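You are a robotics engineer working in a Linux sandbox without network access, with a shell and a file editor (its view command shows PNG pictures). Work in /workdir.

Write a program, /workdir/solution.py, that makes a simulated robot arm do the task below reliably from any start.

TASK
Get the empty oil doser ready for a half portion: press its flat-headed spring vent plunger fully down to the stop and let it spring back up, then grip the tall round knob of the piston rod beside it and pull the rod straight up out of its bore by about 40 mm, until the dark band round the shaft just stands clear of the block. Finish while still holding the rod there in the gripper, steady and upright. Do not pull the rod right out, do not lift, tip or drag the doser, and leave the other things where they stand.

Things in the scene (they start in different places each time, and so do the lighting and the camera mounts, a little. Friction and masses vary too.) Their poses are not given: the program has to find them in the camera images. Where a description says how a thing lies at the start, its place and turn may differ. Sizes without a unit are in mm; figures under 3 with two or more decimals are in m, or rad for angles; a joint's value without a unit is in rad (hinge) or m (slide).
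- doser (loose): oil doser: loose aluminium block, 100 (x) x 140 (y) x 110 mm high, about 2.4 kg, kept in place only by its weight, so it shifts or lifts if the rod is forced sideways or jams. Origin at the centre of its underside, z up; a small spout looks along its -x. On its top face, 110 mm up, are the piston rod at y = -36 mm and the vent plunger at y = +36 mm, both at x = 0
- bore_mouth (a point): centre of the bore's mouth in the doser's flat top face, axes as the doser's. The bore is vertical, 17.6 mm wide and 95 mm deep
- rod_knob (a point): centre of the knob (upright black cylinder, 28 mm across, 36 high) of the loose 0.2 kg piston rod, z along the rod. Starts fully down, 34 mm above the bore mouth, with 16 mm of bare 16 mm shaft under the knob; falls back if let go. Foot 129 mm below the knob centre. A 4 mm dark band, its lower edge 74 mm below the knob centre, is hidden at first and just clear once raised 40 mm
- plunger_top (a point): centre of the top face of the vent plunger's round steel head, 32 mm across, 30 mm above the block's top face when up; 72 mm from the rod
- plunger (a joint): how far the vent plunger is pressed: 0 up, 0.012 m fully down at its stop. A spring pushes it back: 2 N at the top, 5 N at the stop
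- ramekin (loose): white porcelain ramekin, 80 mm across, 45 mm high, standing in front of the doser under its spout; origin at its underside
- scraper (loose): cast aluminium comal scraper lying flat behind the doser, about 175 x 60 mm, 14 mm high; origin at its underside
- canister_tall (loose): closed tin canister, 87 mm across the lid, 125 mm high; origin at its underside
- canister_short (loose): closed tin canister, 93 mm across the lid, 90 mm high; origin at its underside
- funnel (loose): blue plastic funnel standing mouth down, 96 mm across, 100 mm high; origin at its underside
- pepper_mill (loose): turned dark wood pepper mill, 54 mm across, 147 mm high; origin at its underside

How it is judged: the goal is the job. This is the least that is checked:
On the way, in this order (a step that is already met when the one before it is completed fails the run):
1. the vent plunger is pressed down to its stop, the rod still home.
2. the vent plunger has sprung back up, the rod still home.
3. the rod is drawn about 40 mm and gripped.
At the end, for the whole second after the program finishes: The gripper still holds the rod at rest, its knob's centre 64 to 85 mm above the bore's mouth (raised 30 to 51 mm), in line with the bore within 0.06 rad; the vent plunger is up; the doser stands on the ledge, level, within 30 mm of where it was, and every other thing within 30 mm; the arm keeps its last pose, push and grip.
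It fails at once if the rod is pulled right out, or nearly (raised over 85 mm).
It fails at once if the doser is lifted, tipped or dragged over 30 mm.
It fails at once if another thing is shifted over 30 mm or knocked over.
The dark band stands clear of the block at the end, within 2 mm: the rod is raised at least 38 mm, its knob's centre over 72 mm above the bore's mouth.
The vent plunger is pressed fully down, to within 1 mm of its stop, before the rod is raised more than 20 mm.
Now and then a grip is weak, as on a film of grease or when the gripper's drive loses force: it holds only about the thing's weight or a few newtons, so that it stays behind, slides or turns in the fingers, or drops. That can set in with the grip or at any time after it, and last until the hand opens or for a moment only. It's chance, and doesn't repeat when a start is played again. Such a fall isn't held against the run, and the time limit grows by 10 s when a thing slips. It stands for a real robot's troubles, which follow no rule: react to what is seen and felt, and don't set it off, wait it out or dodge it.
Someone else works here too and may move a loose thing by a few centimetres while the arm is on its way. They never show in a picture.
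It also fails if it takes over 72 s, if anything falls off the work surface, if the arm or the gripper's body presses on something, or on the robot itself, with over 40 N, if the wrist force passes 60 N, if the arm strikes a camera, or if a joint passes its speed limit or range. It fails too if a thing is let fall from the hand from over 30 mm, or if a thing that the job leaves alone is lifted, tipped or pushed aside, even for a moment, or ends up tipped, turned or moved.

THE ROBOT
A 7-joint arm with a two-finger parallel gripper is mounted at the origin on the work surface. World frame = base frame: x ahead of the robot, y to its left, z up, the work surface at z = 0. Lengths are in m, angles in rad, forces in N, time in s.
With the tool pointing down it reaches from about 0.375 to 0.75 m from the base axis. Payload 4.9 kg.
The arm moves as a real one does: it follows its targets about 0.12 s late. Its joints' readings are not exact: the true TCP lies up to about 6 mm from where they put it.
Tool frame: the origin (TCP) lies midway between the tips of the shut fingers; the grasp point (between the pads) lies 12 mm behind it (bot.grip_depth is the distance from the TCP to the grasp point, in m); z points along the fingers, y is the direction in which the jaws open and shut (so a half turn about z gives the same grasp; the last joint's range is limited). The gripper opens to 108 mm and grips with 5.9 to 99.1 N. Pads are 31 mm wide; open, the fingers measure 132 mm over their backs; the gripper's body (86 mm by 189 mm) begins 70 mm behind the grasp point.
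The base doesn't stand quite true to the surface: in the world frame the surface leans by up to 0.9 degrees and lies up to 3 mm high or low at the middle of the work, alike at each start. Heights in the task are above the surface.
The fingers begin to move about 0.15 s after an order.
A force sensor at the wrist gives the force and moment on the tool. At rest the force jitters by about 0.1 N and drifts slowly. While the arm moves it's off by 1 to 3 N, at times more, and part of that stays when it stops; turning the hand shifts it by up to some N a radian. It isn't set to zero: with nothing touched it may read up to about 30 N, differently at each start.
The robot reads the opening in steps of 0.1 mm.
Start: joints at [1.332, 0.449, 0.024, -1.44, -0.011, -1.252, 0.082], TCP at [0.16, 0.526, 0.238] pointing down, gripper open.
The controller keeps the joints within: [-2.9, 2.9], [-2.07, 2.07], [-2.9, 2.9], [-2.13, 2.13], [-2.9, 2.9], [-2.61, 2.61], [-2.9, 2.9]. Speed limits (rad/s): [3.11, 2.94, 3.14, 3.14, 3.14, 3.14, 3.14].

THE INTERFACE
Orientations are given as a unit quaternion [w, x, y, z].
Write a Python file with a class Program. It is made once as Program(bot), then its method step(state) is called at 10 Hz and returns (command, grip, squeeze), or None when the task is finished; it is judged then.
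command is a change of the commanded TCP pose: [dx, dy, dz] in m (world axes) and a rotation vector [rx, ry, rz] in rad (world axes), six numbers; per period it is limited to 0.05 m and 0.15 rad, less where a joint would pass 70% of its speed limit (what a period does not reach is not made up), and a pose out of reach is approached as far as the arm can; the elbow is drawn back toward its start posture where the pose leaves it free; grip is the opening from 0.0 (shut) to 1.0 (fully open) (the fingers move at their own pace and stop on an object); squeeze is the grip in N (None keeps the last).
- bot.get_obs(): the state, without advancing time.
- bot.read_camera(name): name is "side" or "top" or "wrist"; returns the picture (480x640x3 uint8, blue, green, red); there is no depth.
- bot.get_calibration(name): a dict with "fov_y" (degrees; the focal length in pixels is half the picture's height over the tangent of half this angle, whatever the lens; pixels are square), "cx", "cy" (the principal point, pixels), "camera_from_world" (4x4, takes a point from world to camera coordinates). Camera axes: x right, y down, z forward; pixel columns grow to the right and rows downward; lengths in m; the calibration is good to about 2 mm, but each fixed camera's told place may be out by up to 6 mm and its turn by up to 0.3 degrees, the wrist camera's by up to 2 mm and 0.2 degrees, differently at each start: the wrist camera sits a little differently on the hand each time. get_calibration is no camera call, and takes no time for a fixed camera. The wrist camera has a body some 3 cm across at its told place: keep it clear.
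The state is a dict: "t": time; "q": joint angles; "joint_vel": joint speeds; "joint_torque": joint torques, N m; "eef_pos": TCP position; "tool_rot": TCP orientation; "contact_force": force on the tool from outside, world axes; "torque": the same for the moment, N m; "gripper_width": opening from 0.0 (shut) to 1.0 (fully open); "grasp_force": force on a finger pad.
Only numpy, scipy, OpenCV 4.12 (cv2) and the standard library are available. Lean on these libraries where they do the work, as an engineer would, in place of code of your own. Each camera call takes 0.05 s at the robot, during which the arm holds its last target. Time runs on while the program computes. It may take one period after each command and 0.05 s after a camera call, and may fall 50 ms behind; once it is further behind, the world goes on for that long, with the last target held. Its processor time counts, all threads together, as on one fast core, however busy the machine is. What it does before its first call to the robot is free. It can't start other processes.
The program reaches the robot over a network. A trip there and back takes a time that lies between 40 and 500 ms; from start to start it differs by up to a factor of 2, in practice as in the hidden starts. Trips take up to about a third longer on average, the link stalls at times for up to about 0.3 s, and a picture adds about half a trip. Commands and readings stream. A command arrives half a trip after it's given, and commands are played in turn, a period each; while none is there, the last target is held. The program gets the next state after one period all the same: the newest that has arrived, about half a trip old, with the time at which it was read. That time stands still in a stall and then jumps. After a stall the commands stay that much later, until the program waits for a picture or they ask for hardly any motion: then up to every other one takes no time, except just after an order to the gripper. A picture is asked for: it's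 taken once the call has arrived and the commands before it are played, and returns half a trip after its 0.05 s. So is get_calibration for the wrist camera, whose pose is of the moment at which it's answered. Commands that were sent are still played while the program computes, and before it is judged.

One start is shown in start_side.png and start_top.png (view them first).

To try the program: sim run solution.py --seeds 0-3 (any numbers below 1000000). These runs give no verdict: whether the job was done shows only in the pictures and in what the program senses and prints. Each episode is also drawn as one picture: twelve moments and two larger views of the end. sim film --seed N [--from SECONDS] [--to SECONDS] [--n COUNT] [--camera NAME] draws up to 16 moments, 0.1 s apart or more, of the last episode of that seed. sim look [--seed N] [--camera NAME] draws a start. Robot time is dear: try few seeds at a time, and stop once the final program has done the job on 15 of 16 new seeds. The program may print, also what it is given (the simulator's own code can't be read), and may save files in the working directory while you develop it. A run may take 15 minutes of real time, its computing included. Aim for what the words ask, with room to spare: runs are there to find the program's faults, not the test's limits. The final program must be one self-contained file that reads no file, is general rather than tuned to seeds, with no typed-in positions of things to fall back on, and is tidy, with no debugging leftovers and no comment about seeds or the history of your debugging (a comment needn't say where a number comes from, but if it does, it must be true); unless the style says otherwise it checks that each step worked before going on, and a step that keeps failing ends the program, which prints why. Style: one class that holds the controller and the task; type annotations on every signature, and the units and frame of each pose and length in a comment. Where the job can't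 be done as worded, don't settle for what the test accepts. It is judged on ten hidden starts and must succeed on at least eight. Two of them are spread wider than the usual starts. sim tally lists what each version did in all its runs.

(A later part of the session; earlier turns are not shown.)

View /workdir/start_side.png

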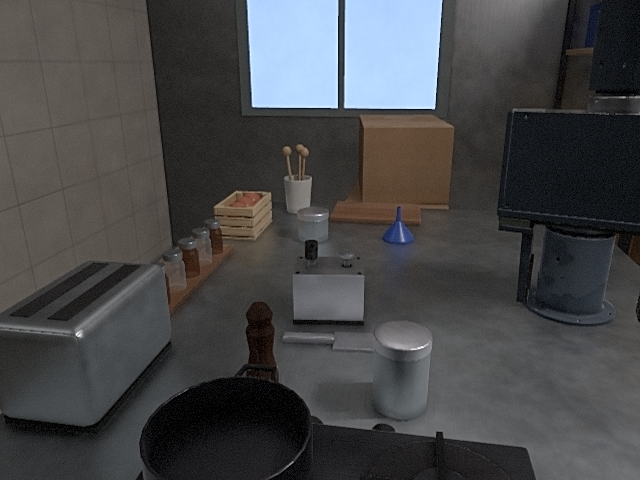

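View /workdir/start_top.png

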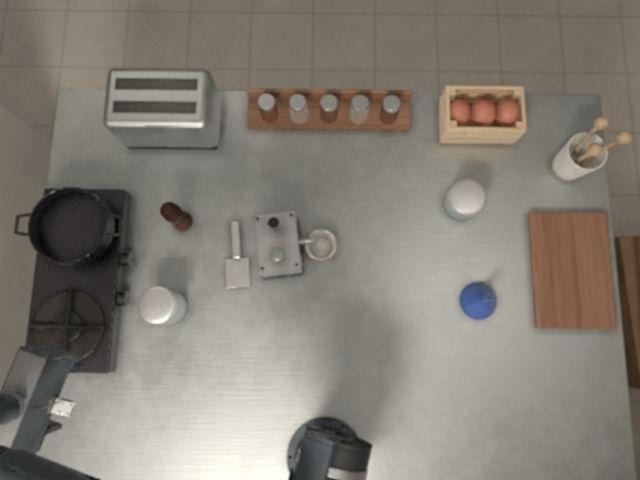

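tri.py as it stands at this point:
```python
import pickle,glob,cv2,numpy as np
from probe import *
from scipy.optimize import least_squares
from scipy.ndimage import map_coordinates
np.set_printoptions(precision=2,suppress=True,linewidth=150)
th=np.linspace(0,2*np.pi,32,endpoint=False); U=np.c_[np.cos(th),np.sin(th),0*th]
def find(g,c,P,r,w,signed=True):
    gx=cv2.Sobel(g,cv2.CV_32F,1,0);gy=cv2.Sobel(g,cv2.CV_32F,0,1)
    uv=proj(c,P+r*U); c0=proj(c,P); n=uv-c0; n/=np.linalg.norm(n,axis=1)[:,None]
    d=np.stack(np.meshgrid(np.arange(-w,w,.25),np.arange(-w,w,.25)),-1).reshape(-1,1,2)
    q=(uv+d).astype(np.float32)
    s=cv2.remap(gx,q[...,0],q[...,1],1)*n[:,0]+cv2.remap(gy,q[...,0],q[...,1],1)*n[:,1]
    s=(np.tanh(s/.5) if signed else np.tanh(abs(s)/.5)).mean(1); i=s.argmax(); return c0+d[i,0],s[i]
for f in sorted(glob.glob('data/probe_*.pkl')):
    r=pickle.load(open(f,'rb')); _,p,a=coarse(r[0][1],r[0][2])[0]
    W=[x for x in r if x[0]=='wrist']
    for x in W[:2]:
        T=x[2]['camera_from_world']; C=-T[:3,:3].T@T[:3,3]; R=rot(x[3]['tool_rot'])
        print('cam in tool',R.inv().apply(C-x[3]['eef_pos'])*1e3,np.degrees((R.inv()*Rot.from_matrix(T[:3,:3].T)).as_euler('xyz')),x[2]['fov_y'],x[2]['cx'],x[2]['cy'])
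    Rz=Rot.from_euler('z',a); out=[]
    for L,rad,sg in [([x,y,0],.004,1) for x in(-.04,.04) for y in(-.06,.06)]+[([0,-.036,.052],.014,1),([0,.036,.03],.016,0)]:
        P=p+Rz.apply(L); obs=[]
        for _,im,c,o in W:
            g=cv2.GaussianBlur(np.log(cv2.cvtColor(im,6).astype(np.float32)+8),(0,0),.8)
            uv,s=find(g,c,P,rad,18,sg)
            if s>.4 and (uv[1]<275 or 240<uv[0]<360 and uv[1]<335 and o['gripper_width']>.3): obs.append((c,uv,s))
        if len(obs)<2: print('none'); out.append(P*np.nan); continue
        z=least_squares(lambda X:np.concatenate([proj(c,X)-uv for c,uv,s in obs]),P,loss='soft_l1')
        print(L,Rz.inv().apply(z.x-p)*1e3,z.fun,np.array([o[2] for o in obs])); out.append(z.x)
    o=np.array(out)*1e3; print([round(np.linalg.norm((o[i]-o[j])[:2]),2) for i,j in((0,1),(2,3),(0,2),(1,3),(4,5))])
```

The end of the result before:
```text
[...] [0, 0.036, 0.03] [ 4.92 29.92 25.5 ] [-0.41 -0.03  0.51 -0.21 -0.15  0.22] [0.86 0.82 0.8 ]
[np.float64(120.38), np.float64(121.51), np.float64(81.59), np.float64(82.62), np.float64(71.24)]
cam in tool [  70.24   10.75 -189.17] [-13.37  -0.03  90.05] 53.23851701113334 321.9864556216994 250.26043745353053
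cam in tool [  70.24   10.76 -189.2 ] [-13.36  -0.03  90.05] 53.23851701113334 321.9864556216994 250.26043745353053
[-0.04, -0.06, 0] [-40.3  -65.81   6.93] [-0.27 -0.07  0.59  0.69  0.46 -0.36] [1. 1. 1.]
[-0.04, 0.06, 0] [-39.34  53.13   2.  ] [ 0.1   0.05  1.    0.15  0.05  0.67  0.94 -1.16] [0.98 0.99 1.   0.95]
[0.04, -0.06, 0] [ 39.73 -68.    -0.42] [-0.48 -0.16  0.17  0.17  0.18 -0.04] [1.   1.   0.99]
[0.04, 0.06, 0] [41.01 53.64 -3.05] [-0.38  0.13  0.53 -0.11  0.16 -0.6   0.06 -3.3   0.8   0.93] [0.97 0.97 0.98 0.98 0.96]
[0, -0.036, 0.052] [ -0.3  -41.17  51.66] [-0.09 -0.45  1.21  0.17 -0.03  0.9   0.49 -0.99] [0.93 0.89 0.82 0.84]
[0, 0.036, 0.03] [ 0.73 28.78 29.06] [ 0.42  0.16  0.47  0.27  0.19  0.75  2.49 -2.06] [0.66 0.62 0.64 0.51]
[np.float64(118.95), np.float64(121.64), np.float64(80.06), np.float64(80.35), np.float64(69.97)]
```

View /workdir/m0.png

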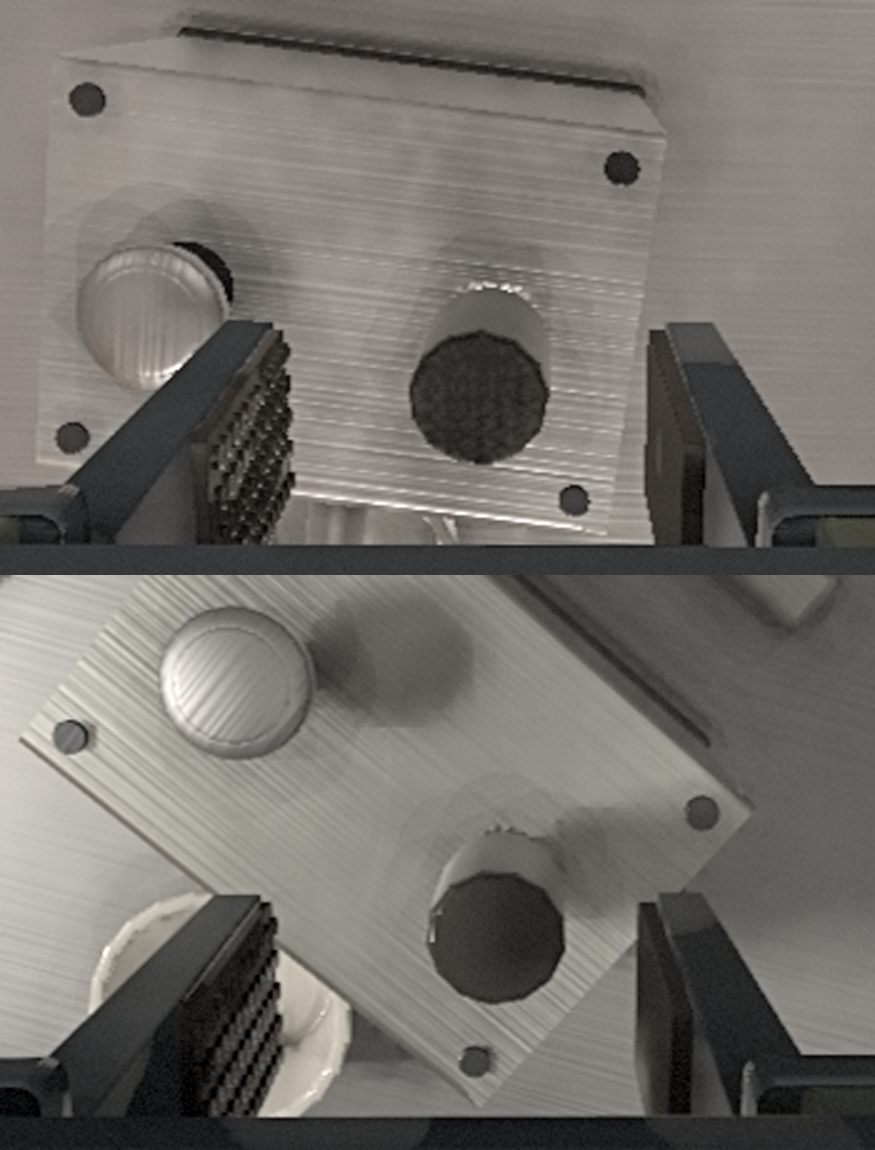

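```bash
cd /workdir; cat > tri2.py <<'E'
exec(open('tri.py').read().split('for f in sorted')[0])
rows=[]
for f in sorted(glob.glob('data/probe_*.pkl')):
    r=pickle.load(open(f,'rb')); _,p,a=coarse(r[0][1],r[0][2])[0]
    W=[x for x in r if x[0]=='wrist']
    for _,im,c,o in W[:4]:
        g=cv2.GaussianBlur(np.log(cv2.cvtColor(im,6).astype(np.float32)+8),(0,0),.8)
        L=np.array([[x,y,0.0005] for x in(-.04,.04) for y in(-.06,.06)]+[[0,-.036,.052]])
        res=[find(g,c,p+Rot.from_euler('z',a).apply(l),rad,18) for l,rad in zip(L,[.004]*4+[.014])]
        uv=np.array([x[0] for x in res]); ok=np.array([x[1]>.8 for x in res])
        z=least_squares(lambda X:(proj(c,X[:3]+Rot.from_euler('z',X[3]).apply(L))-uv)[ok].ravel(),np.r_[p,a])
        print(z.x*[1e3,1e3,1e3,57.3],z.fun)
    print()
    row=[]
    for _,im,c,o in (W[0],W[2]):
        Y,Z=np.meshgrid(np.arange(-.08,.08,.0002),np.arange(.005,-.07,-.0002))
        P=rot(o['tool_rot']).apply(np.c_[np.full(Y.size,.0135),Y.ravel(),Z.ravel()])+o['eef_pos']
        uv=proj(c,P).astype(np.float32).reshape(*Y.shape,2); R=cv2.remap(im,uv[...,0],uv[...,1],1); row.append(R)
        g=np.log(cv2.cvtColor(R,6)+8.); d=np.gradient(g,axis=1)
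        for sl in (slice(50,150),slice(150,300)):
            m=np.median(d[sl],0); w=o['gripper_width']*.054+.0105; y=Y[0]
            l=y[np.argmin(m*(abs(y+w)<.006))]; rr=y[np.argmax(m*(abs(y-w)<.006))]; print('  fing',np.array([l,rr,(l+rr)/2,(rr-l)/2-o['gripper_width']*.054])*1e3)
    rows.append(np.hstack(row))
cv2.imwrite('m0.png',np.vstack(rows))
E
python3 tri2.py
```

View /workdir/m0.png

```text
[514.28  13.33 114.89 354.46] [-0.54 -1.04 -0.48 -0.52 -0.88  0.41 -0.59  0.21  2.15  0.76]
[514.67  13.2  114.85 354.88] [ 0.31 -0.38  0.22  0.2  -0.52  0.16]
[515.12  13.01 113.28 354.83] [ 0.63 -0.7   0.38  0.41 -0.97  0.26]
[516.34  14.51 108.47 354.04] [-0.65  6.86  3.26 -1.19 -1.84 -4.26 -0.19 -0.32 -0.74 -0.77]

  fing [-64.4   64.8    0.2   10.58]
  fing [-65.6   66.     0.2   11.78]
  fing [-40.2   41.     0.4   10.88]
  fing [-41.    41.8    0.4   11.68]
[539.49 -29.66 116.58 230.65] [ 0.29 -0.29  0.6  -0.23 -0.51 -0.79 -0.46 -0.6   0.03  1.66]
[539.44 -29.29 115.3  230.67] [ 0.33 -0.43  0.81 -0.25 -0.46 -1.29 -0.61 -0.72 -0.11  2.24]
[539.86 -29.17 114.79 230.65] [ 0.35 -0.43  1.1  -0.41 -0.93 -1.61 -1.04 -0.96  0.35  2.82]
[540.85 -28.79 112.2  230.71] [ 1.21 -0.31 -0.24 -0.67 -0.84  0.8 ]

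  fing [-64.4   65.6    0.6   10.98]
  fing [-65.6   66.6    0.5   12.08]
  fing [-40.2   41.2    0.5   10.98]
  fing [-41.2   42.4    0.6   12.08]
[630.91 178.17 111.51 335.38] [-0.26 -1.18 -0.51 -0.65 -1.07 -0.26 -0.36  0.24  1.92  1.57]
[630.89 178.84 110.95 335.47] [-0.34 -1.88 -0.52 -0.66 -1.64 -0.21 -0.52  0.02  2.56  2.23]
[631.   178.36 110.11 335.43] [-0.47 -2.03 -0.18 -0.84 -1.31 -0.7  -0.65  0.07  2.19  2.84]
[630.73 177.37 109.94 335.61] [ 1.7  -1.14  0.7  -0.33  0.11 -1.9  -0.33 -0.75 -1.83  3.38]

  fing [-66.6   64.2   -1.2   11.38]
  fing [-58.8   65.     3.1    7.88]
  fing [-42.4   39.6   -1.4   11.28]
  fing [-43.4   40.6   -1.4   12.28]
```

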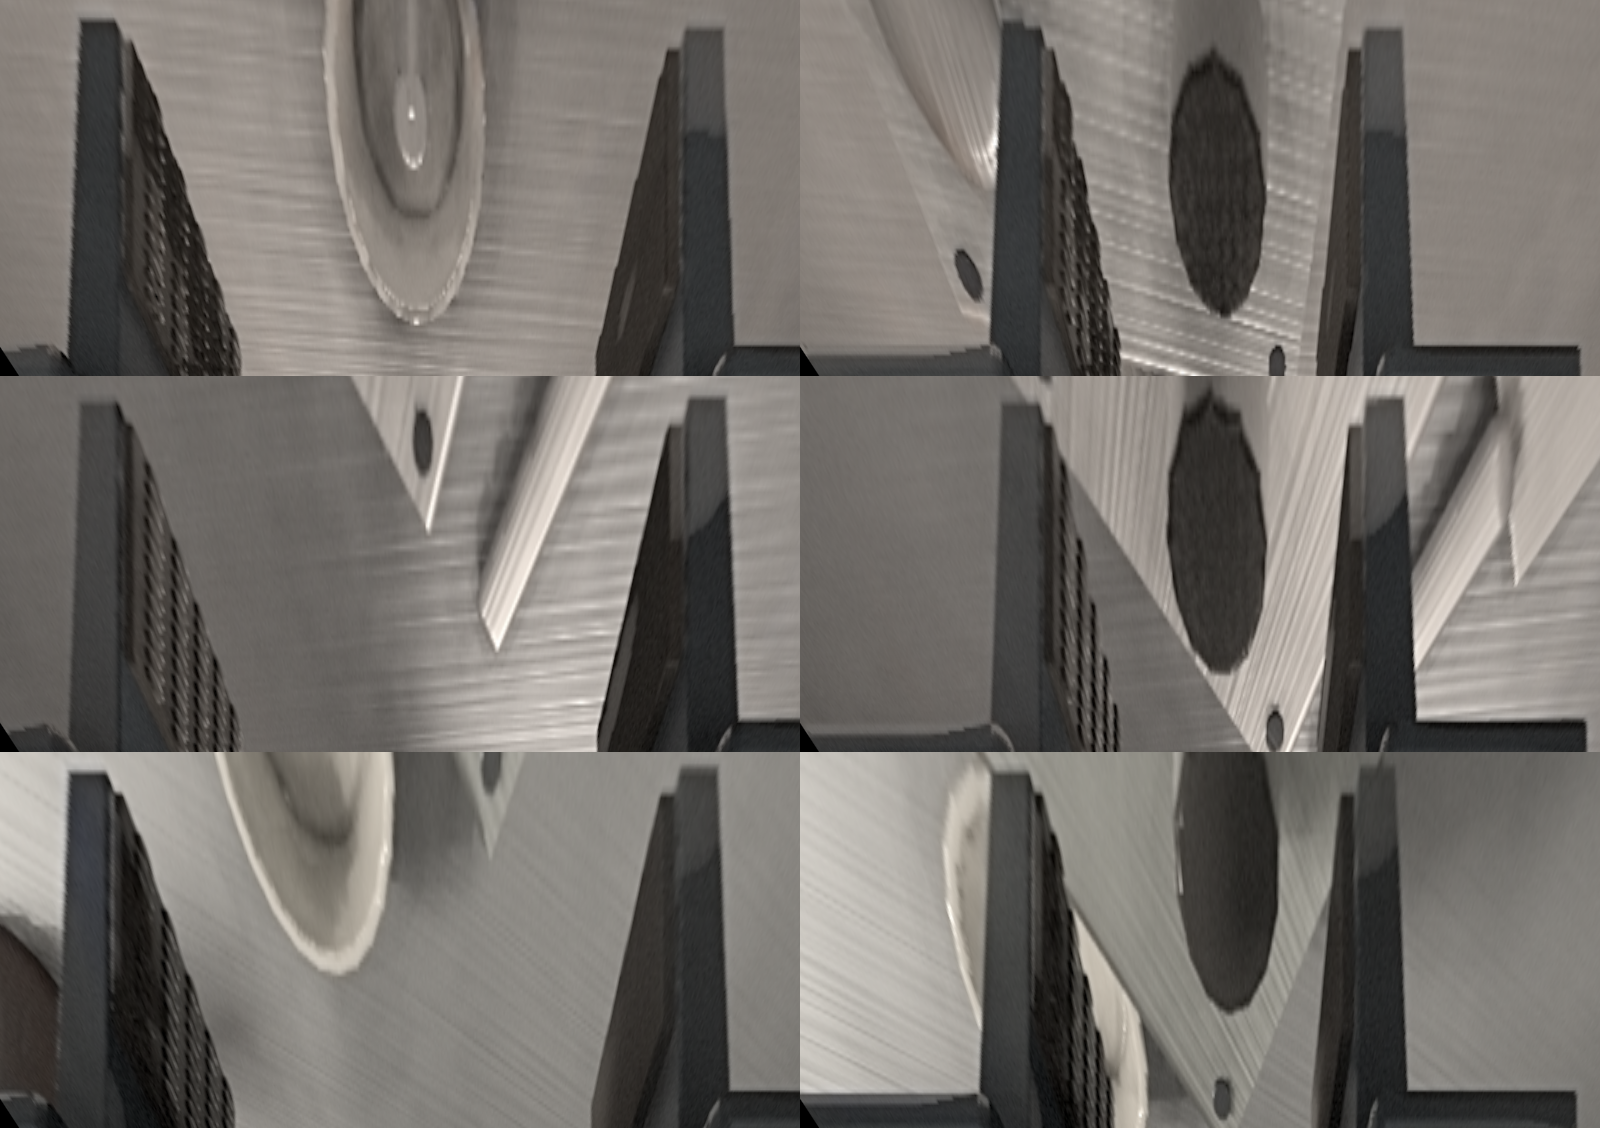

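```bash
cd /workdir; cat > solution.py <<'E'
"""Vent the oil doser, then draw its piston rod and hold it there.

The top camera finds the doser roughly; the wrist camera finds it precisely, from the
four screws in the corners of its top face. Lengths are in m, angles in rad, forces in N.

Frames:
  world  the robot's base frame, z up.
  tool   origin at the TCP, z along the fingers, y along the jaws, x toward the camera.
  face   the doser's axes, with the origin at the centre of its top face.
A pose is [x, y, z, yaw] in the world frame; the doser's pose is that of its face frame.
"""
from typing import Any, Callable, Generator

import cv2
import numpy as np
from scipy.optimize import least_squares
from scipy.spatial.transform import Rotation

Order = tuple[np.ndarray, float, float]  # pose change (m, rad, world), opening (0..1), squeeze (N)
Steps = Generator[Order, None, Any]      # a piece of the task, one order per period
View = tuple[np.ndarray, np.ndarray]     # log-grey picture, 3x4 projection from world (m) to pixels

# The doser (m; points in the face frame).
FACE_HEIGHT = 0.110  # above the work surface
SCREWS = np.array([[x, y, 0.0005] for x in (-0.040, 0.040) for y in (-0.060, 0.060)])
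SCREW_RADIUS = 0.004
KNOB_CENTRE = np.array([0.0, -0.036, 0.034])
KNOB_TOP = np.array([0.0, -0.036, 0.052])
KNOB_RADIUS = 0.014
PLUNGER_TOP = np.array([0.0, 0.036, 0.030])
PLUNGER_RADIUS = 0.016
PLUNGER_TRAVEL = 0.012
DRAW = 0.042  # rise of the rod that leaves the dark band 2 mm clear of the block

# The robot (m; tool frame unless stated).
PERIOD = 0.1              # s
FULL_OPENING = 0.108
FINGER_SIDE = 0.0135      # x of the fingers' faces that the wrist camera sees
FINGER_BACK = 0.0105      # from a pad's face to the finger's back, at the tip
FINGER_TAPER = 0.04       # gain in that thickness per length along the finger
REACH_LOW = np.array([0.25, -0.55])   # world x, y: corners of the area ahead of the arm
REACH_HIGH = np.array([0.85, 0.55])

# The plan.
SURVEY_HEIGHT = 0.105     # m, TCP above the face while the wrist camera looks at all of it
SURVEY_SETBACK = 0.025    # m, TCP behind the face's centre (tool -x) for that look
CLEAR_HEIGHT = 0.070      # m, TCP above the face to pass over the knob
GRASP_OPENING = 0.050     # m, leaves room for one finger between knob and plunger
SOFT_SQUEEZE = 6.0        # N
HOLD_SQUEEZE = 15.0       # N
STOP_FORCE = 10.0         # N, twice the spring's force at the stop
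ATTEMPTS = 4


class Program:
    """Controller and task. The task is a generator that yields one order per period."""

    def __init__(self, bot: Any) -> None:
        self.bot = bot
        self.state = bot.get_obs()
        self.target = self.hand_pose()   # commanded TCP pose (m, rad, world)
        self.opening = FULL_OPENING      # commanded, m
        self.squeeze = SOFT_SQUEEZE      # commanded, N
        self.force_zero = np.zeros(3)    # wrist reading with nothing touched (N, world)
        self.doser = np.zeros(4)         # latest doser pose (m, rad, world)
        # 3x4 projection from the tool frame (m) to wrist-camera pixels.
        self.hand_eye = self.projection("wrist") @ self.world_from_tool()
        self.task = self.run()

    def step(self, state: dict) -> Order | None:
        self.state = state
        try:
            return next(self.task, None)
        except RuntimeError as reason:
            print(f"Stopped: {reason}")
            return None

    # ------------------------------------------------------------------ task

    def run(self) -> Steps:
        self.spot_doser()
        view = yield from self.survey()
        yield from self.retry("venting", self.vent)
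        yield from self.retry("drawing the rod", self.draw_rod)

    def retry(self, name: str, attempt: Callable[[], Steps]) -> Steps:
        """Repeat an attempt, which returns what went wrong, until it returns None."""
        for _ in range(ATTEMPTS):
            fault = yield from attempt()
            if fault is None:
                return
            print(f"{name}: {fault}")
        raise RuntimeError(f"{name} failed {ATTEMPTS} times")

    def spot_doser(self) -> None:
        """Find the doser roughly with the top camera."""
        view = self.log_grey(self.bot.read_camera("top")), self.projection("top")
        self.doser, score = self.search(view, REACH_LOW, REACH_HIGH, FACE_HEIGHT, 0.002)
        # Turn the wrist camera to whichever long side of the doser faces away from the base.
        bearing = np.arctan2(self.doser[1], self.doser[0])
        self.heading = bearing + self.wrap(self.doser[3] - bearing, np.pi)

    def survey(self) -> Steps:
        """Measure the doser's pose from above; return the view it was measured in."""
        self.opening = FULL_OPENING
        for _ in range(ATTEMPTS):
            yield from self.move(self.survey_pose(), 0.3)
            view = self.wrist_view()
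            rough, score = self.search(view, self.doser[:2] - 0.09, self.doser[:2] + 0.09, self.doser[2], 0.001)
            pose = self.fit_screws(view, rough)
            self.doser = rough if pose is None else pose
            offset = self.survey_pose() - self.target
            if pose is not None and np.linalg.norm(offset[:2]) < 0.015 and abs(offset[3]) < 0.15:
                return view
        raise RuntimeError("the wrist camera cannot make out the doser")

    def survey_pose(self) -> np.ndarray:
        """TCP pose (m, rad, world) from which the wrist camera sees the whole top face."""
        pose = self.hand_at(np.array([0.0, 0.0, SURVEY_HEIGHT]))
        pose[:2] -= SURVEY_SETBACK * np.array([np.cos(pose[3]), np.sin(pose[3])])
        return pose

    def hand_at(self, point: np.ndarray, above: float = 0.0) -> np.ndarray:
        """TCP pose (m, rad, world) `above` (m) a point (m, face frame), jaws along the doser's y."""
        yaw = self.heading + self.wrap(self.doser[3] - self.heading, np.pi)
        return np.append(self.place(self.doser, point) + [0.0, 0.0, above], yaw)

    def vent(self) -> Steps:
        self.opening = 0.0
        yield from self.move(self.hand_at(PLUNGER_TOP, 0.035), 0.15)
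        view = self.wrist_view()
        yield from self.move(self.hand_at(PLUNGER_TOP, 0.008), 0.06)
        yield from self.tare()
        yield from self.move(self.hand_at(PLUNGER_TOP, -0.006), 0.02)
        for _ in range(120):
            if self.force()[2] > STOP_FORCE:
                break
            lead = self.state["eef_pos"][2] - self.target[2]
            yield self.order(self.target - [0, 0, np.clip(0.0012 - lead, 0, 0.0004), 0])
        for _ in range(6):
            yield self.order(self.target)
        yield from self.move(self.hand_at(PLUNGER_TOP, 0.040), 0.05)
        view = yield from self.survey()

    def draw_rod(self) -> Steps:
        self.opening = GRASP_OPENING
        yield from self.move(self.hand_at(KNOB_TOP, 0.018), 0.15)
        view = self.wrist_view()
        yield from self.move(self.hand_at(KNOB_CENTRE, -self.bot.grip_depth), 0.04)
        view = self.wrist_view()
        yield from self.tare()
        self.opening = 0.0
        for _ in range(12):
            yield self.order(self.target)
        self.squeeze = HOLD_SQUEEZE
        for _ in range(8):
            yield self.order(self.target)
        view = self.wrist_view()
        yield from self.move(self.target + [0, 0, DRAW, 0], 0.02)
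        view = self.wrist_view()
        for _ in range(10):
            yield self.order(self.target)
        view = self.wrist_view()

    # ------------------------------------------------------------------ motion

    def order(self, pose: np.ndarray) -> Order:
        """One period's order that takes the commanded TCP to a pose (m, rad, world)."""
        dx, dy, dz, turn = pose - self.target
        self.target = pose.copy()
        return np.array([dx, dy, dz, 0.0, 0.0, turn]), self.opening / FULL_OPENING, self.squeeze

    def move(self, goal: np.ndarray, speed: float) -> Steps:
        """Ease to a pose (m, rad, world) at a mean speed (m/s), round the base, and come to rest."""
        start, end = (np.array([np.hypot(*p[:2]), np.arctan2(p[1], p[0]), *p[2:]]) for p in (self.target, goal))
        seconds = max(np.linalg.norm((goal - self.target)[:3]) / speed, abs(end[3] - start[3]) / 0.9, 0.4)
        for x in np.linspace(0.0, 1.0, int(np.ceil(seconds / PERIOD)) + 1)[1:]:
            radius, bearing, z, yaw = start + (end - start) * x * x * (3.0 - 2.0 * x)
            yield self.order(np.array([radius * np.cos(bearing), radius * np.sin(bearing), z, yaw]))
        yield from self.settle()

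    def settle(self) -> Steps:
        for _ in range(30):
            yield self.order(self.target)
            if (np.linalg.norm(self.state["eef_pos"] - self.target[:3]) < 0.0015
                    and np.abs(self.state["joint_vel"]).max() < 0.008):
                return
        raise RuntimeError("the arm does not reach its target")

    def tare(self) -> Steps:
        """Zero the wrist force sensor, at rest and touching nothing."""
        readings = []
        for _ in range(3):
            yield self.order(self.target)
            readings.append(self.state["contact_force"])
        self.force_zero = np.mean(readings, axis=0)

    def force(self) -> np.ndarray:
        """Force on the tool from outside (N, world)."""
        return self.state["contact_force"] - self.force_zero

    def width(self) -> float:
        """Measured opening of the jaws (m)."""
        return self.state["gripper_width"] * FULL_OPENING

    def world_from_tool(self) -> np.ndarray:
        """Measured 4x4 transform (m) from the tool frame to the world frame."""
        transform = np.eye(4)
        transform[:3, :3] = Rotation.from_quat(self.state["tool_rot"], scalar_first=True).as_matrix()
        transform[:3, 3] = self.state["eef_pos"]
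        return transform

    def hand_pose(self) -> np.ndarray:
        """Measured TCP pose (m, rad, world); its yaw is the bearing of the tool's x."""
        transform = self.world_from_tool()
        return np.append(transform[:3, 3], np.arctan2(transform[1, 0], transform[0, 0]))

    # ------------------------------------------------------------------ vision

    def projection(self, camera: str) -> np.ndarray:
        """A camera's 3x4 projection from the world frame (m) to pixels."""
        told = self.bot.get_calibration(camera)
        focal = 240.0 / np.tan(np.radians(told["fov_y"]) / 2.0)
        lens = np.array([[focal, 0.0, told["cx"]], [0.0, focal, told["cy"]], [0.0, 0.0, 1.0]])
        return lens @ np.asarray(told["camera_from_world"])[:3]

    def wrist_view(self) -> View:
        """Take a wrist picture; the arm must be at rest."""
        picture = self.bot.read_camera("wrist")
        self.state = self.bot.get_obs()
        return self.log_grey(picture), self.hand_eye @ np.linalg.inv(self.world_from_tool())

    def search(self, view: View, low: np.ndarray, high: np.ndarray, z: float, cell: float) -> tuple[np.ndarray, float]:
        """Doser pose (m, rad, world) that best explains the dark screws and knob, and its score (0..1).

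        The face's centre is sought at height z between the corners low and high, on a grid
        of size cell (all m, world).
        """
        margin = int(0.095 / cell)
        cols, rows = ((high - low) / cell).astype(int)
        x, y = np.meshgrid(low[0] + cell * np.arange(-margin, cols + margin),
                           low[1] + cell * np.arange(-margin, rows + margin))
        marks = []
        for points, radius in ((SCREWS, SCREW_RADIUS), ([KNOB_TOP], KNOB_RADIUS)):
            plan = self.sample(view, np.dstack([x, y, np.full_like(x, z + points[0][2])]))
            slack = 2 * int(0.0025 / cell) + 1
            response = cv2.dilate(self.dark_discs(plan, radius / cell), np.ones((slack, slack), np.uint8))
            marks += [(point, cv2.GaussianBlur(response, (0, 0), 0.0015 / cell)) for point in points]
        best, best_score = np.zeros(4), -np.inf
        for yaw in np.radians(np.arange(0.0, 360.0, 2.0)):
            total = np.zeros((rows, cols), np.float32)
            for point, response in marks:
                col, row = margin + np.rint(self.place(np.array([0, 0, 0, yaw]), point)[:2] / cell).astype(int)
                total += response[row:row + rows, col:col + cols]
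            _, score, _, spot = cv2.minMaxLoc(total)
            if score > best_score:
                best, best_score = np.array([*(low + cell * np.array(spot)), z, yaw]), score
        return best, best_score / len(marks)

    def dark_discs(self, image: np.ndarray, radius: float) -> np.ndarray:
        """For each pixel, how well (up to 1) it is the centre of a dark disc of a radius (pixels)."""
        half = int(radius + 3)
        x, y = np.meshgrid(*[np.arange(-half, half + 1, dtype=np.float32)] * 2)
        distance = np.hypot(x, y) + 1e-6
        ring = np.exp(-((distance - radius) / 0.8) ** 2)
        ring /= ring.sum() * distance
        along_x, along_y = self.edges(image)
        return cv2.filter2D(along_x, -1, ring * x) + cv2.filter2D(along_y, -1, ring * y)

    def find_disc(self, view: View, centre: np.ndarray, radius: float, window: float) -> tuple[np.ndarray, float]:
        """Pixel and score (up to 1) of a level dark disc of a radius (m), within a window (pixels)
        of where its expected centre (m, world) appears."""
        angles = np.linspace(0.0, 2.0 * np.pi, 32, endpoint=False)
        middle = self.project(view[1], centre)
        rim = self.project(view[1], centre + radius * np.c_[np.cos(angles), np.sin(angles), 0.0 * angles])
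        outward = (rim - middle) / np.linalg.norm(rim - middle, axis=1, keepdims=True)
        shifts = np.dstack(np.meshgrid(*[np.arange(-window, window, 0.25)] * 2)).reshape(-1, 1, 2)
        pixels = (rim + shifts).astype(np.float32)
        scores = sum(cv2.remap(edge, pixels, None, cv2.INTER_LINEAR) * outward[:, axis]
                     for axis, edge in enumerate(self.edges(view[0]))).mean(axis=1)
        return middle + shifts[scores.argmax(), 0], float(scores.max())

    def fit_screws(self, view: View, guess: np.ndarray) -> np.ndarray | None:
        """Refine a doser pose (m, rad, world) from its screws; None unless three of them agree."""
        found = [self.find_disc(view, screw, SCREW_RADIUS, 10.0) for screw in self.place(guess, SCREWS)]
        seen = np.array([score > 0.4 for _, score in found])
        if seen.sum() < 3:
            return None
        pixels = np.array([pixel for pixel, _ in found])[seen]
        fit = least_squares(lambda pose: (self.project(view[1], self.place(pose, SCREWS[seen])) - pixels).ravel(), guess)
        return fit.x if np.abs(fit.fun).max() < 2.0 else None

    def sample(self, view: View, points: np.ndarray) -> np.ndarray:
        """The picture's values at a 2-D grid of points (m, in the frame the view projects from)."""
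        pixels = self.project(view[1], points).astype(np.float32)
        return cv2.remap(view[0], pixels, None, cv2.INTER_LINEAR, borderMode=cv2.BORDER_REPLICATE)

    @staticmethod
    def log_grey(picture: np.ndarray) -> np.ndarray:
        """Smoothed log of the brightness, in which contrast does not depend on the lighting."""
        grey = cv2.cvtColor(picture, cv2.COLOR_BGR2GRAY).astype(np.float32)
        return cv2.GaussianBlur(np.log(grey + 8.0), (0, 0), 0.7)

    @staticmethod
    def edges(image: np.ndarray) -> tuple[np.ndarray, np.ndarray]:
        """Gradient along columns and rows, its length saturating at 1 for strong edges."""
        along_x, along_y = cv2.Sobel(image, cv2.CV_32F, 1, 0), cv2.Sobel(image, cv2.CV_32F, 0, 1)
        scale = cv2.magnitude(along_x, along_y) + 0.3
        return along_x / scale, along_y / scale

    @staticmethod
    def project(projection: np.ndarray, points: np.ndarray) -> np.ndarray:
        """Pixels of points (m, in the frame the projection starts from)."""
        rays = points @ projection[:, :3].T + projection[:, 3]
        return rays[..., :2] / rays[..., 2:]

    @staticmethod
    def place(pose: np.ndarray, points: np.ndarray) -> np.ndarray:
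        """Take points (m) from the face frame of a doser pose (m, rad, world) to the world frame."""
        return points @ Rotation.from_euler("z", pose[3]).as_matrix().T + pose[:3]

    @staticmethod
    def wrap(angle: float, period: float) -> float:
        """An angle (rad) brought to within half a period (rad) of zero."""
        return (angle + period / 2.0) % period - period / 2.0
E
cat > offline_top.py <<'E'
import cv2,numpy as np,time,glob
from solution import *
P=Program.__new__(Program)
T=np.array([[ 0.0109, -0.9998,  0.015 , -0.0165],[-0.9837, -0.0134, -0.1795,  0.5317],[ 0.1797, -0.0128, -0.9836,  1.3426]])
f=240/np.tan(np.radians(47.266/2)); M=np.array([[f,0,328.29],[0,f,226.41],[0,0,1]])@T
for s in range(len(glob.glob('data/top_*'))):
    g=P.log_grey(cv2.imread(f'data/top_{s}.png')); t=time.process_time()
    p,sc=P.search((g,M),REACH_LOW,REACH_HIGH,.11,.002); t=time.process_time()-t
    g2=g.copy(); u=P.project(M,p[:3]).astype(int); cv2.circle(g2,tuple(map(int,u)),42,float(np.median(g[u[1]-50:u[1]+50,u[0]-50:u[0]+50])),-1)
    p2,s2=P.search((g2,M),REACH_LOW,REACH_HIGH,.11,.002)
    print(s,p[:2].round(3),int(np.degrees(p[3])),round(sc,2),'other',round(s2,2),p2[:2].round(2),round(t,2))
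E
python3 offline_top.py
cat > tail.py <<'E'

import pickle, time
Base = Program
class Program(Base):
    def __init__(s, bot):
        s.log=[]; s.pics=[]; s.ev=[]
        rc=bot.read_camera
        class B:
            grip_depth=bot.grip_depth; get_obs=staticmethod(bot.get_obs); get_calibration=staticmethod(bot.get_calibration)
            @staticmethod
            def read_camera(n):
                s.raw=rc(n); return s.raw
        s.rc=rc
        Base.__init__(s,B); s.tag='%08d'%(time.time()*10%1e8); print('tag',s.tag)
        np.set_printoptions(precision=4,suppress=True)
    def wrist_view(s):
        v=Base.wrist_view(s); s.pics.append((s.raw,v[1],dict(s.state),s.doser.copy(),s.hand_eye.copy())); return v
    def step(s,st):
        r=Base.step(s,st)
        s.log.append(np.r_[st['t'],st['eef_pos'],s.target[:3],st['contact_force']-s.force_zero,st['gripper_width']*108,st['grasp_force'],np.abs(st['joint_vel']).max()])
        if r is None:
            side=s.rc('side')
            pickle.dump(dict(log=np.array(s.log),pics=s.pics,side=side,sideP=s.projection('side'),doser=s.doser),open('data/run_%s.pkl'%s.tag,'wb'))
        return r
E

```

```text
0 [ 0.544 -0.03 ] 230 0.66 other 0.52 [0.3  0.54] 0.25
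1 [0.632 0.194] 334 0.64 other 0.46 [ 0.85 -0.38] 0.23
2 [ 0.528 -0.01 ] 354 0.68 other 0.45 [ 0.83 -0.41] 0.23
3 [0.48  0.024] 78 0.66 other 0.43 [0.27 0.54] 0.23
4 [0.542 0.032] 46 0.64 other 0.44 [0.26 0.53] 0.23
5 [0.65  0.066] 78 0.64 other 0.47 [ 0.82 -0.36] 0.23
6 [ 0.51 -0.09] 116 0.61 other 0.45 [ 0.79 -0.38] 0.22
7 [0.492 0.004] 94 0.65 other 0.51 [ 0.84 -0.42] 0.23
8 [0.59  0.282] 270 0.68 other 0.53 [ 0.84 -0.4 ] 0.23
9 [ 0.576 -0.01 ] 142 0.69 other 0.48 [0.39 0.47] 0.17
10 [ 0.658 -0.052] 62 0.61 other 0.44 [0.27 0.5 ] 0.19
11 [0.536 0.05 ] 18 0.68 other 0.44 [ 0.85 -0.4 ] 0.23
12 [0.582 0.11 ] 250 0.68 other 0.46 [0.27 0.53] 0.23
13 [0.626 0.122] 62 0.66 other 0.44 [0.44 0.54] 0.23
14 [ 0.62  -0.082] 290 0.67 other 0.45 [ 0.84 -0.41] 0.23
15 [0.612 0.054] 82 0.64 other 0.45 [ 0.82 -0.37] 0.23
16 [ 0.582 -0.1  ] 172 0.66 other 0.52 [0.33 0.54] 0.23
17 [ 0.576 -0.062] 0 0.64 other 0.48 [ 0.84 -0.39] 0.13
18 [ 0.668 -0.024] 122 0.65 other 0.52 [0.29 0.53] 0.15
19 [0.438 0.202] 310 0.66 other 0.46 [0.32 0.54] 0.13
20 [ 0.456 -0.008] 262 0.67 other 0.46 [0.34 0.54] 0.22
21 [ 0.584 -0.074] 180 0.6 other 0.44 [ 0.83 -0.38] 0.14
22 [ 0.564 -0.006] 216 0.68 other 0.44 [ 0.84 -0.39] 0.15
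23 [0.59  0.072] 176 0.69 other 0.48 [ 0.85 -0.42] 0.23
```

```bash
cd /workdir; cat solution.py tail.py > dev.py; sim run dev.py --seeds 1; cat > show.py <<'E'
import pickle,sys,glob,numpy as np,cv2
np.set_printoptions(precision=2,suppress=True,linewidth=160,threshold=100000)
f=sorted(glob.glob('data/run_*.pkl'))[int(sys.argv[1])]; d=pickle.load(open(f,'rb')); L=d['log'].copy()
from solution import Program as P
o=d['doser'][:3]
print(f,d['doser'])
for r in L:
    if len(sys.argv)>2 and float(sys.argv[2])<=r[0]<=float(sys.argv[3]):
        print('%5.2f z %6.2f cmd %6.2f dxy %5.2f %5.2f F %6.2f %6.2f %6.2f w %5.1f g %5.1f v %.3f'%(r[0],(r[3]-o[2])*1e3,(r[6]-o[2])*1e3,*(r[1:3]-r[4:6])*1e3,*r[7:13]))
im=[p[0] for p in d['pics']]+[d['side']]; print([round(p[2]['t'],1) for p in d['pics']])
while len(im)%3: im.append(0*im[0])
cv2.imwrite('m0.png',np.vstack([np.hstack(im[i:i+3]) for i in range(0,len(im),3)]))
E
python3 show.py -1 6 40
```

View /workdir/m0.png

```text
seed 1: ran (7.22 s, 0.12 s of it while the program computed)
  peaks (forces smoothed over 0.04 s; joint_speed as a share of its limit): {'wrist_N': 1.29, 'joint_speed': 0.22}
  printed:
    tag 92177277
    Stopped: the arm does not reach its target
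seed 1 drawn, picture: /workdir/pics/film_5_1.png
1 run
data/run_92177277.pkl [0.63 0.18 0.11 5.86]
[]
```

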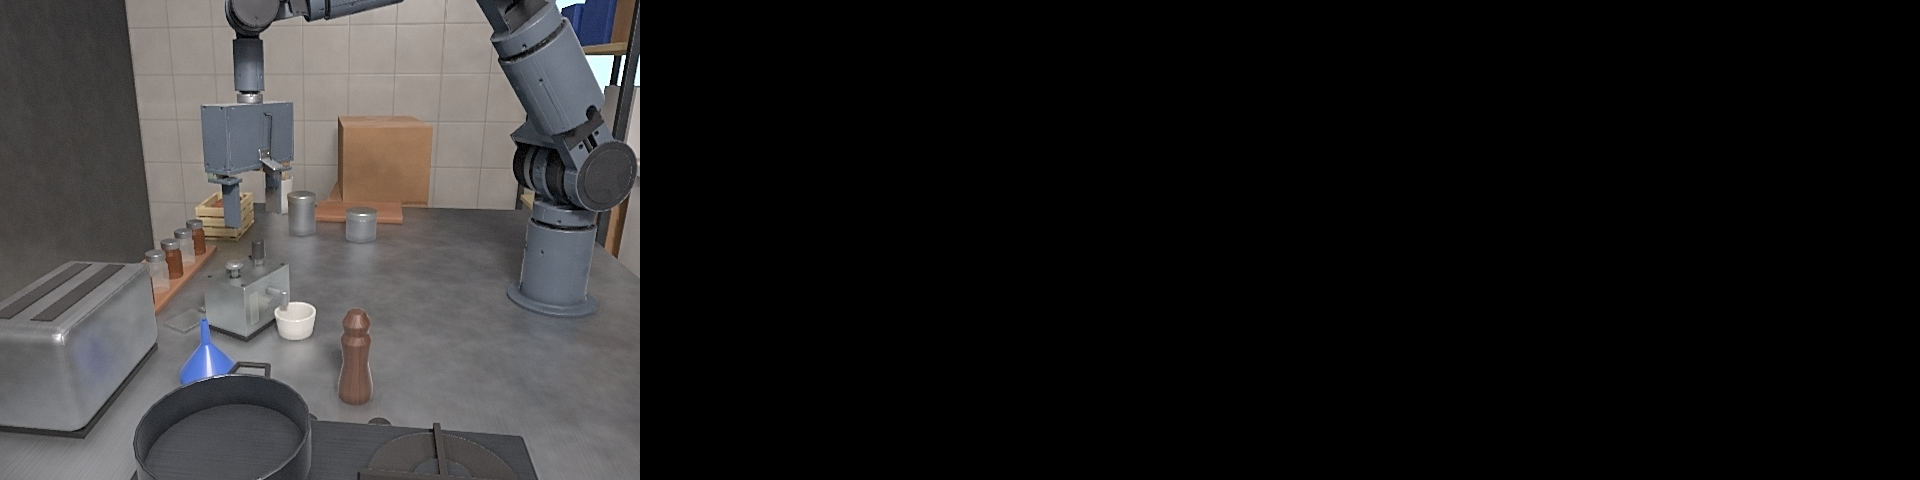

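```bash
cd /workdir; python3 show.py -1 0 40 | head -60
```

```text
data/run_92177277.pkl [0.63 0.18 0.11 5.86]
 0.10 z 128.32 cmd 128.11 dxy -4.27  0.56 F   1.00  -5.95  -2.62 w 108.0 g   0.0 v 0.001
 0.60 z 128.32 cmd 127.58 dxy -16.54  2.40 F   0.87  -5.98  -2.64 w 108.0 g   0.0 v 0.001
 0.72 z 128.33 cmd 126.74 dxy -35.79  5.82 F   0.87  -5.97  -2.85 w 108.0 g   0.0 v 0.001
 0.85 z 128.46 cmd 125.64 dxy -60.43 11.36 F   0.20  -6.02  -2.83 w 108.0 g   0.0 v 0.029
 0.89 z 128.69 cmd 124.31 dxy -89.57 19.71 F   0.12  -5.89  -2.62 w 108.0 g   0.0 v 0.047
 1.05 z 128.59 cmd 122.80 dxy -108.84 29.63 F  -1.28  -5.79  -1.55 w 108.0 g   0.0 v 0.207
 1.15 z 127.34 cmd 121.14 dxy -127.81 41.70 F  -1.20  -6.34  -4.14 w 108.0 g   0.0 v 0.260
 1.22 z 126.47 cmd 119.39 dxy -151.92 58.15 F  -0.42  -5.21  -2.99 w 108.0 g   0.0 v 0.324
 1.35 z 124.79 cmd 117.57 dxy -153.08 71.94 F  -0.10  -5.30  -1.90 w 108.0 g   0.0 v 0.445
 1.45 z 123.24 cmd 115.73 dxy -156.98 87.69 F   2.19  -4.00  -3.31 w 108.0 g   0.0 v 0.515
 1.53 z 121.87 cmd 113.91 dxy -162.01 105.37 F  -0.43  -4.47  -2.31 w 108.0 g   0.0 v 0.563
 1.64 z 119.92 cmd 112.16 dxy -153.10 117.22 F  -1.11  -2.64  -3.74 w 108.0 g   0.0 v 0.617
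 1.75 z 117.93 cmd 110.50 dxy -139.84 125.08 F  -0.05  -4.52  -3.54 w 108.0 g   0.0 v 0.655
 1.82 z 116.49 cmd 108.99 dxy -135.56 137.03 F   1.68  -3.99  -0.36 w 108.0 g   0.0 v 0.672
 1.93 z 114.45 cmd 107.66 dxy -116.08 135.01 F   2.83  -4.39  -3.08 w 108.0 g   0.0 v 0.681
 2.01 z 113.09 cmd 106.56 dxy -105.96 136.98 F   0.98  -5.77  -3.26 w 108.0 g   0.0 v 0.676
 2.14 z 110.73 cmd 105.72 dxy -76.80 113.90 F   1.34  -3.15  -3.29 w 108.0 g   0.0 v 0.643
 2.23 z 109.38 cmd 105.19 dxy -62.00 100.03 F   3.83  -4.68  -3.32 w 108.0 g   0.0 v 0.606
 2.33 z 107.91 cmd 105.00 dxy -42.67 74.17 F   1.75  -5.92  -1.89 w 108.0 g   0.0 v 0.545
 2.45 z 106.39 cmd 105.00 dxy -22.03 40.88 F   0.85  -7.75  -2.25 w 108.0 g   0.0 v 0.442
 2.55 z 105.49 cmd 105.00 dxy -10.55 19.86 F   1.01  -6.23  -3.52 w 108.0 g   0.0 v 0.324
 2.61 z 105.13 cmd 105.00 dxy -5.99 10.84 F   0.80  -6.51  -1.47 w 108.0 g   0.0 v 0.266
 2.68 z 104.84 cmd 105.00 dxy -2.15  3.31 F   0.97  -7.32  -2.17 w 108.0 g   0.0 v 0.171
 2.84 z 104.44 cmd 105.00 dxy  0.13  0.30 F   0.67  -5.66  -2.74 w 108.0 g   0.0 v 0.122
 2.95 z 104.86 cmd 105.00 dxy -0.33  1.31 F  -0.03  -5.59  -2.69 w 108.0 g   0.0 v 0.112
 3.03 z 105.16 cmd 105.00 dxy -0.31  1.36 F   0.48  -5.52  -2.60 w 108.0 g   0.0 v 0.107
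 3.15 z 105.29 cmd 105.00 dxy -0.19  0.94 F   0.47  -5.55  -2.56 w 108.0 g   0.0 v 0.103
 3.25 z 105.21 cmd 105.00 dxy -0.09  0.60 F   0.62  -5.45  -2.79 w 108.0 g   0.0 v 0.099
 3.35 z 105.17 cmd 105.00 dxy -0.00  0.38 F   0.23  -5.84  -2.59 w 108.0 g   0.0 v 0.096
 3.44 z 105.19 cmd 105.00 dxy  0.05  0.29 F   0.33  -5.60  -2.55 w 108.0 g   0.0 v 0.093
 3.54 z 105.17 cmd 105.00 dxy  0.06  0.22 F   0.30  -5.55  -2.82 w 108.0 g   0.0 v 0.089
 3.62 z 105.16 cmd 105.00 dxy  0.06  0.17 F   0.44  -5.54  -2.64 w 108.0 g   0.0 v 0.087
 3.74 z 105.19 cmd 105.00 dxy  0.07  0.22 F   0.48  -5.41  -2.68 w 108.0 g   0.0 v 0.074
 3.85 z 105.17 cmd 105.00 dxy  0.08  0.12 F   0.46  -5.36  -2.79 w 108.0 g   0.0 v 0.075
 3.95 z 105.15 cmd 105.00 dxy  0.09  0.16 F   0.36  -5.51  -2.81 w 108.0 g   0.0 v 0.078
 4.03 z 105.09 cmd 105.00 dxy  0.06  0.20 F   0.37  -5.57  -2.74 w 108.0 g   0.0 v 0.076
 4.14 z 105.14 cmd 105.00 dxy  0.06  0.17 F   0.37  -5.33  -2.69 w 108.0 g   0.0 v 0.072
 4.22 z 105.14 cmd 105.00 dxy  0.07  0.13 F   0.39  -5.45  -2.87 w 108.0 g   0.0 v 0.070
 4.33 z 105.14 cmd 105.00 dxy  0.08  0.17 F   0.40  -5.39  -2.79 w 108.0 g   0.0 v 0.067
 4.44 z 105.15 cmd 105.00 dxy  0.08  0.18 F   0.36  -5.49  -2.73 w 108.0 g   0.0 v 0.064
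 4.54 z 105.16 cmd 105.00 dxy  0.10  0.16 F   0.26  -5.44  -2.84 w 108.0 g   0.0 v 0.062
 4.64 z 105.16 cmd 105.00 dxy  0.10  0.14 F   0.33  -5.47  -2.73 w 108.0 g   0.0 v 0.060
 4.74 z 105.15 cmd 105.00 dxy  0.07  0.19 F   0.46  -5.53  -2.81 w 108.0 g   0.0 v 0.057
 4.83 z 105.15 cmd 105.00 dxy  0.08  0.17 F   0.39  -5.35  -2.82 w 108.0 g   0.0 v 0.055
 4.93 z 105.16 cmd 105.00 dxy  0.09  0.15 F   0.29  -5.41  -2.74 w 108.0 g   0.0 v 0.053
 5.03 z 105.15 cmd 105.00 dxy  0.08  0.17 F   0.33  -5.44  -2.80 w 108.0 g   0.0 v 0.052
 5.14 z 105.16 cmd 105.00 dxy  0.08  0.17 F   0.36  -5.53  -2.69 w 108.0 g   0.0 v 0.049
 5.23 z 105.14 cmd 105.00 dxy  0.07  0.18 F   0.30  -5.35  -2.65 w 108.0 g   0.0 v 0.048
 5.35 z 105.16 cmd 105.00 dxy  0.08  0.20 F   0.33  -5.43  -2.79 w 108.0 g   0.0 v 0.045
 5.43 z 105.16 cmd 105.00 dxy  0.09  0.15 F   0.41  -5.48  -2.71 w 108.0 g   0.0 v 0.044
[]
```

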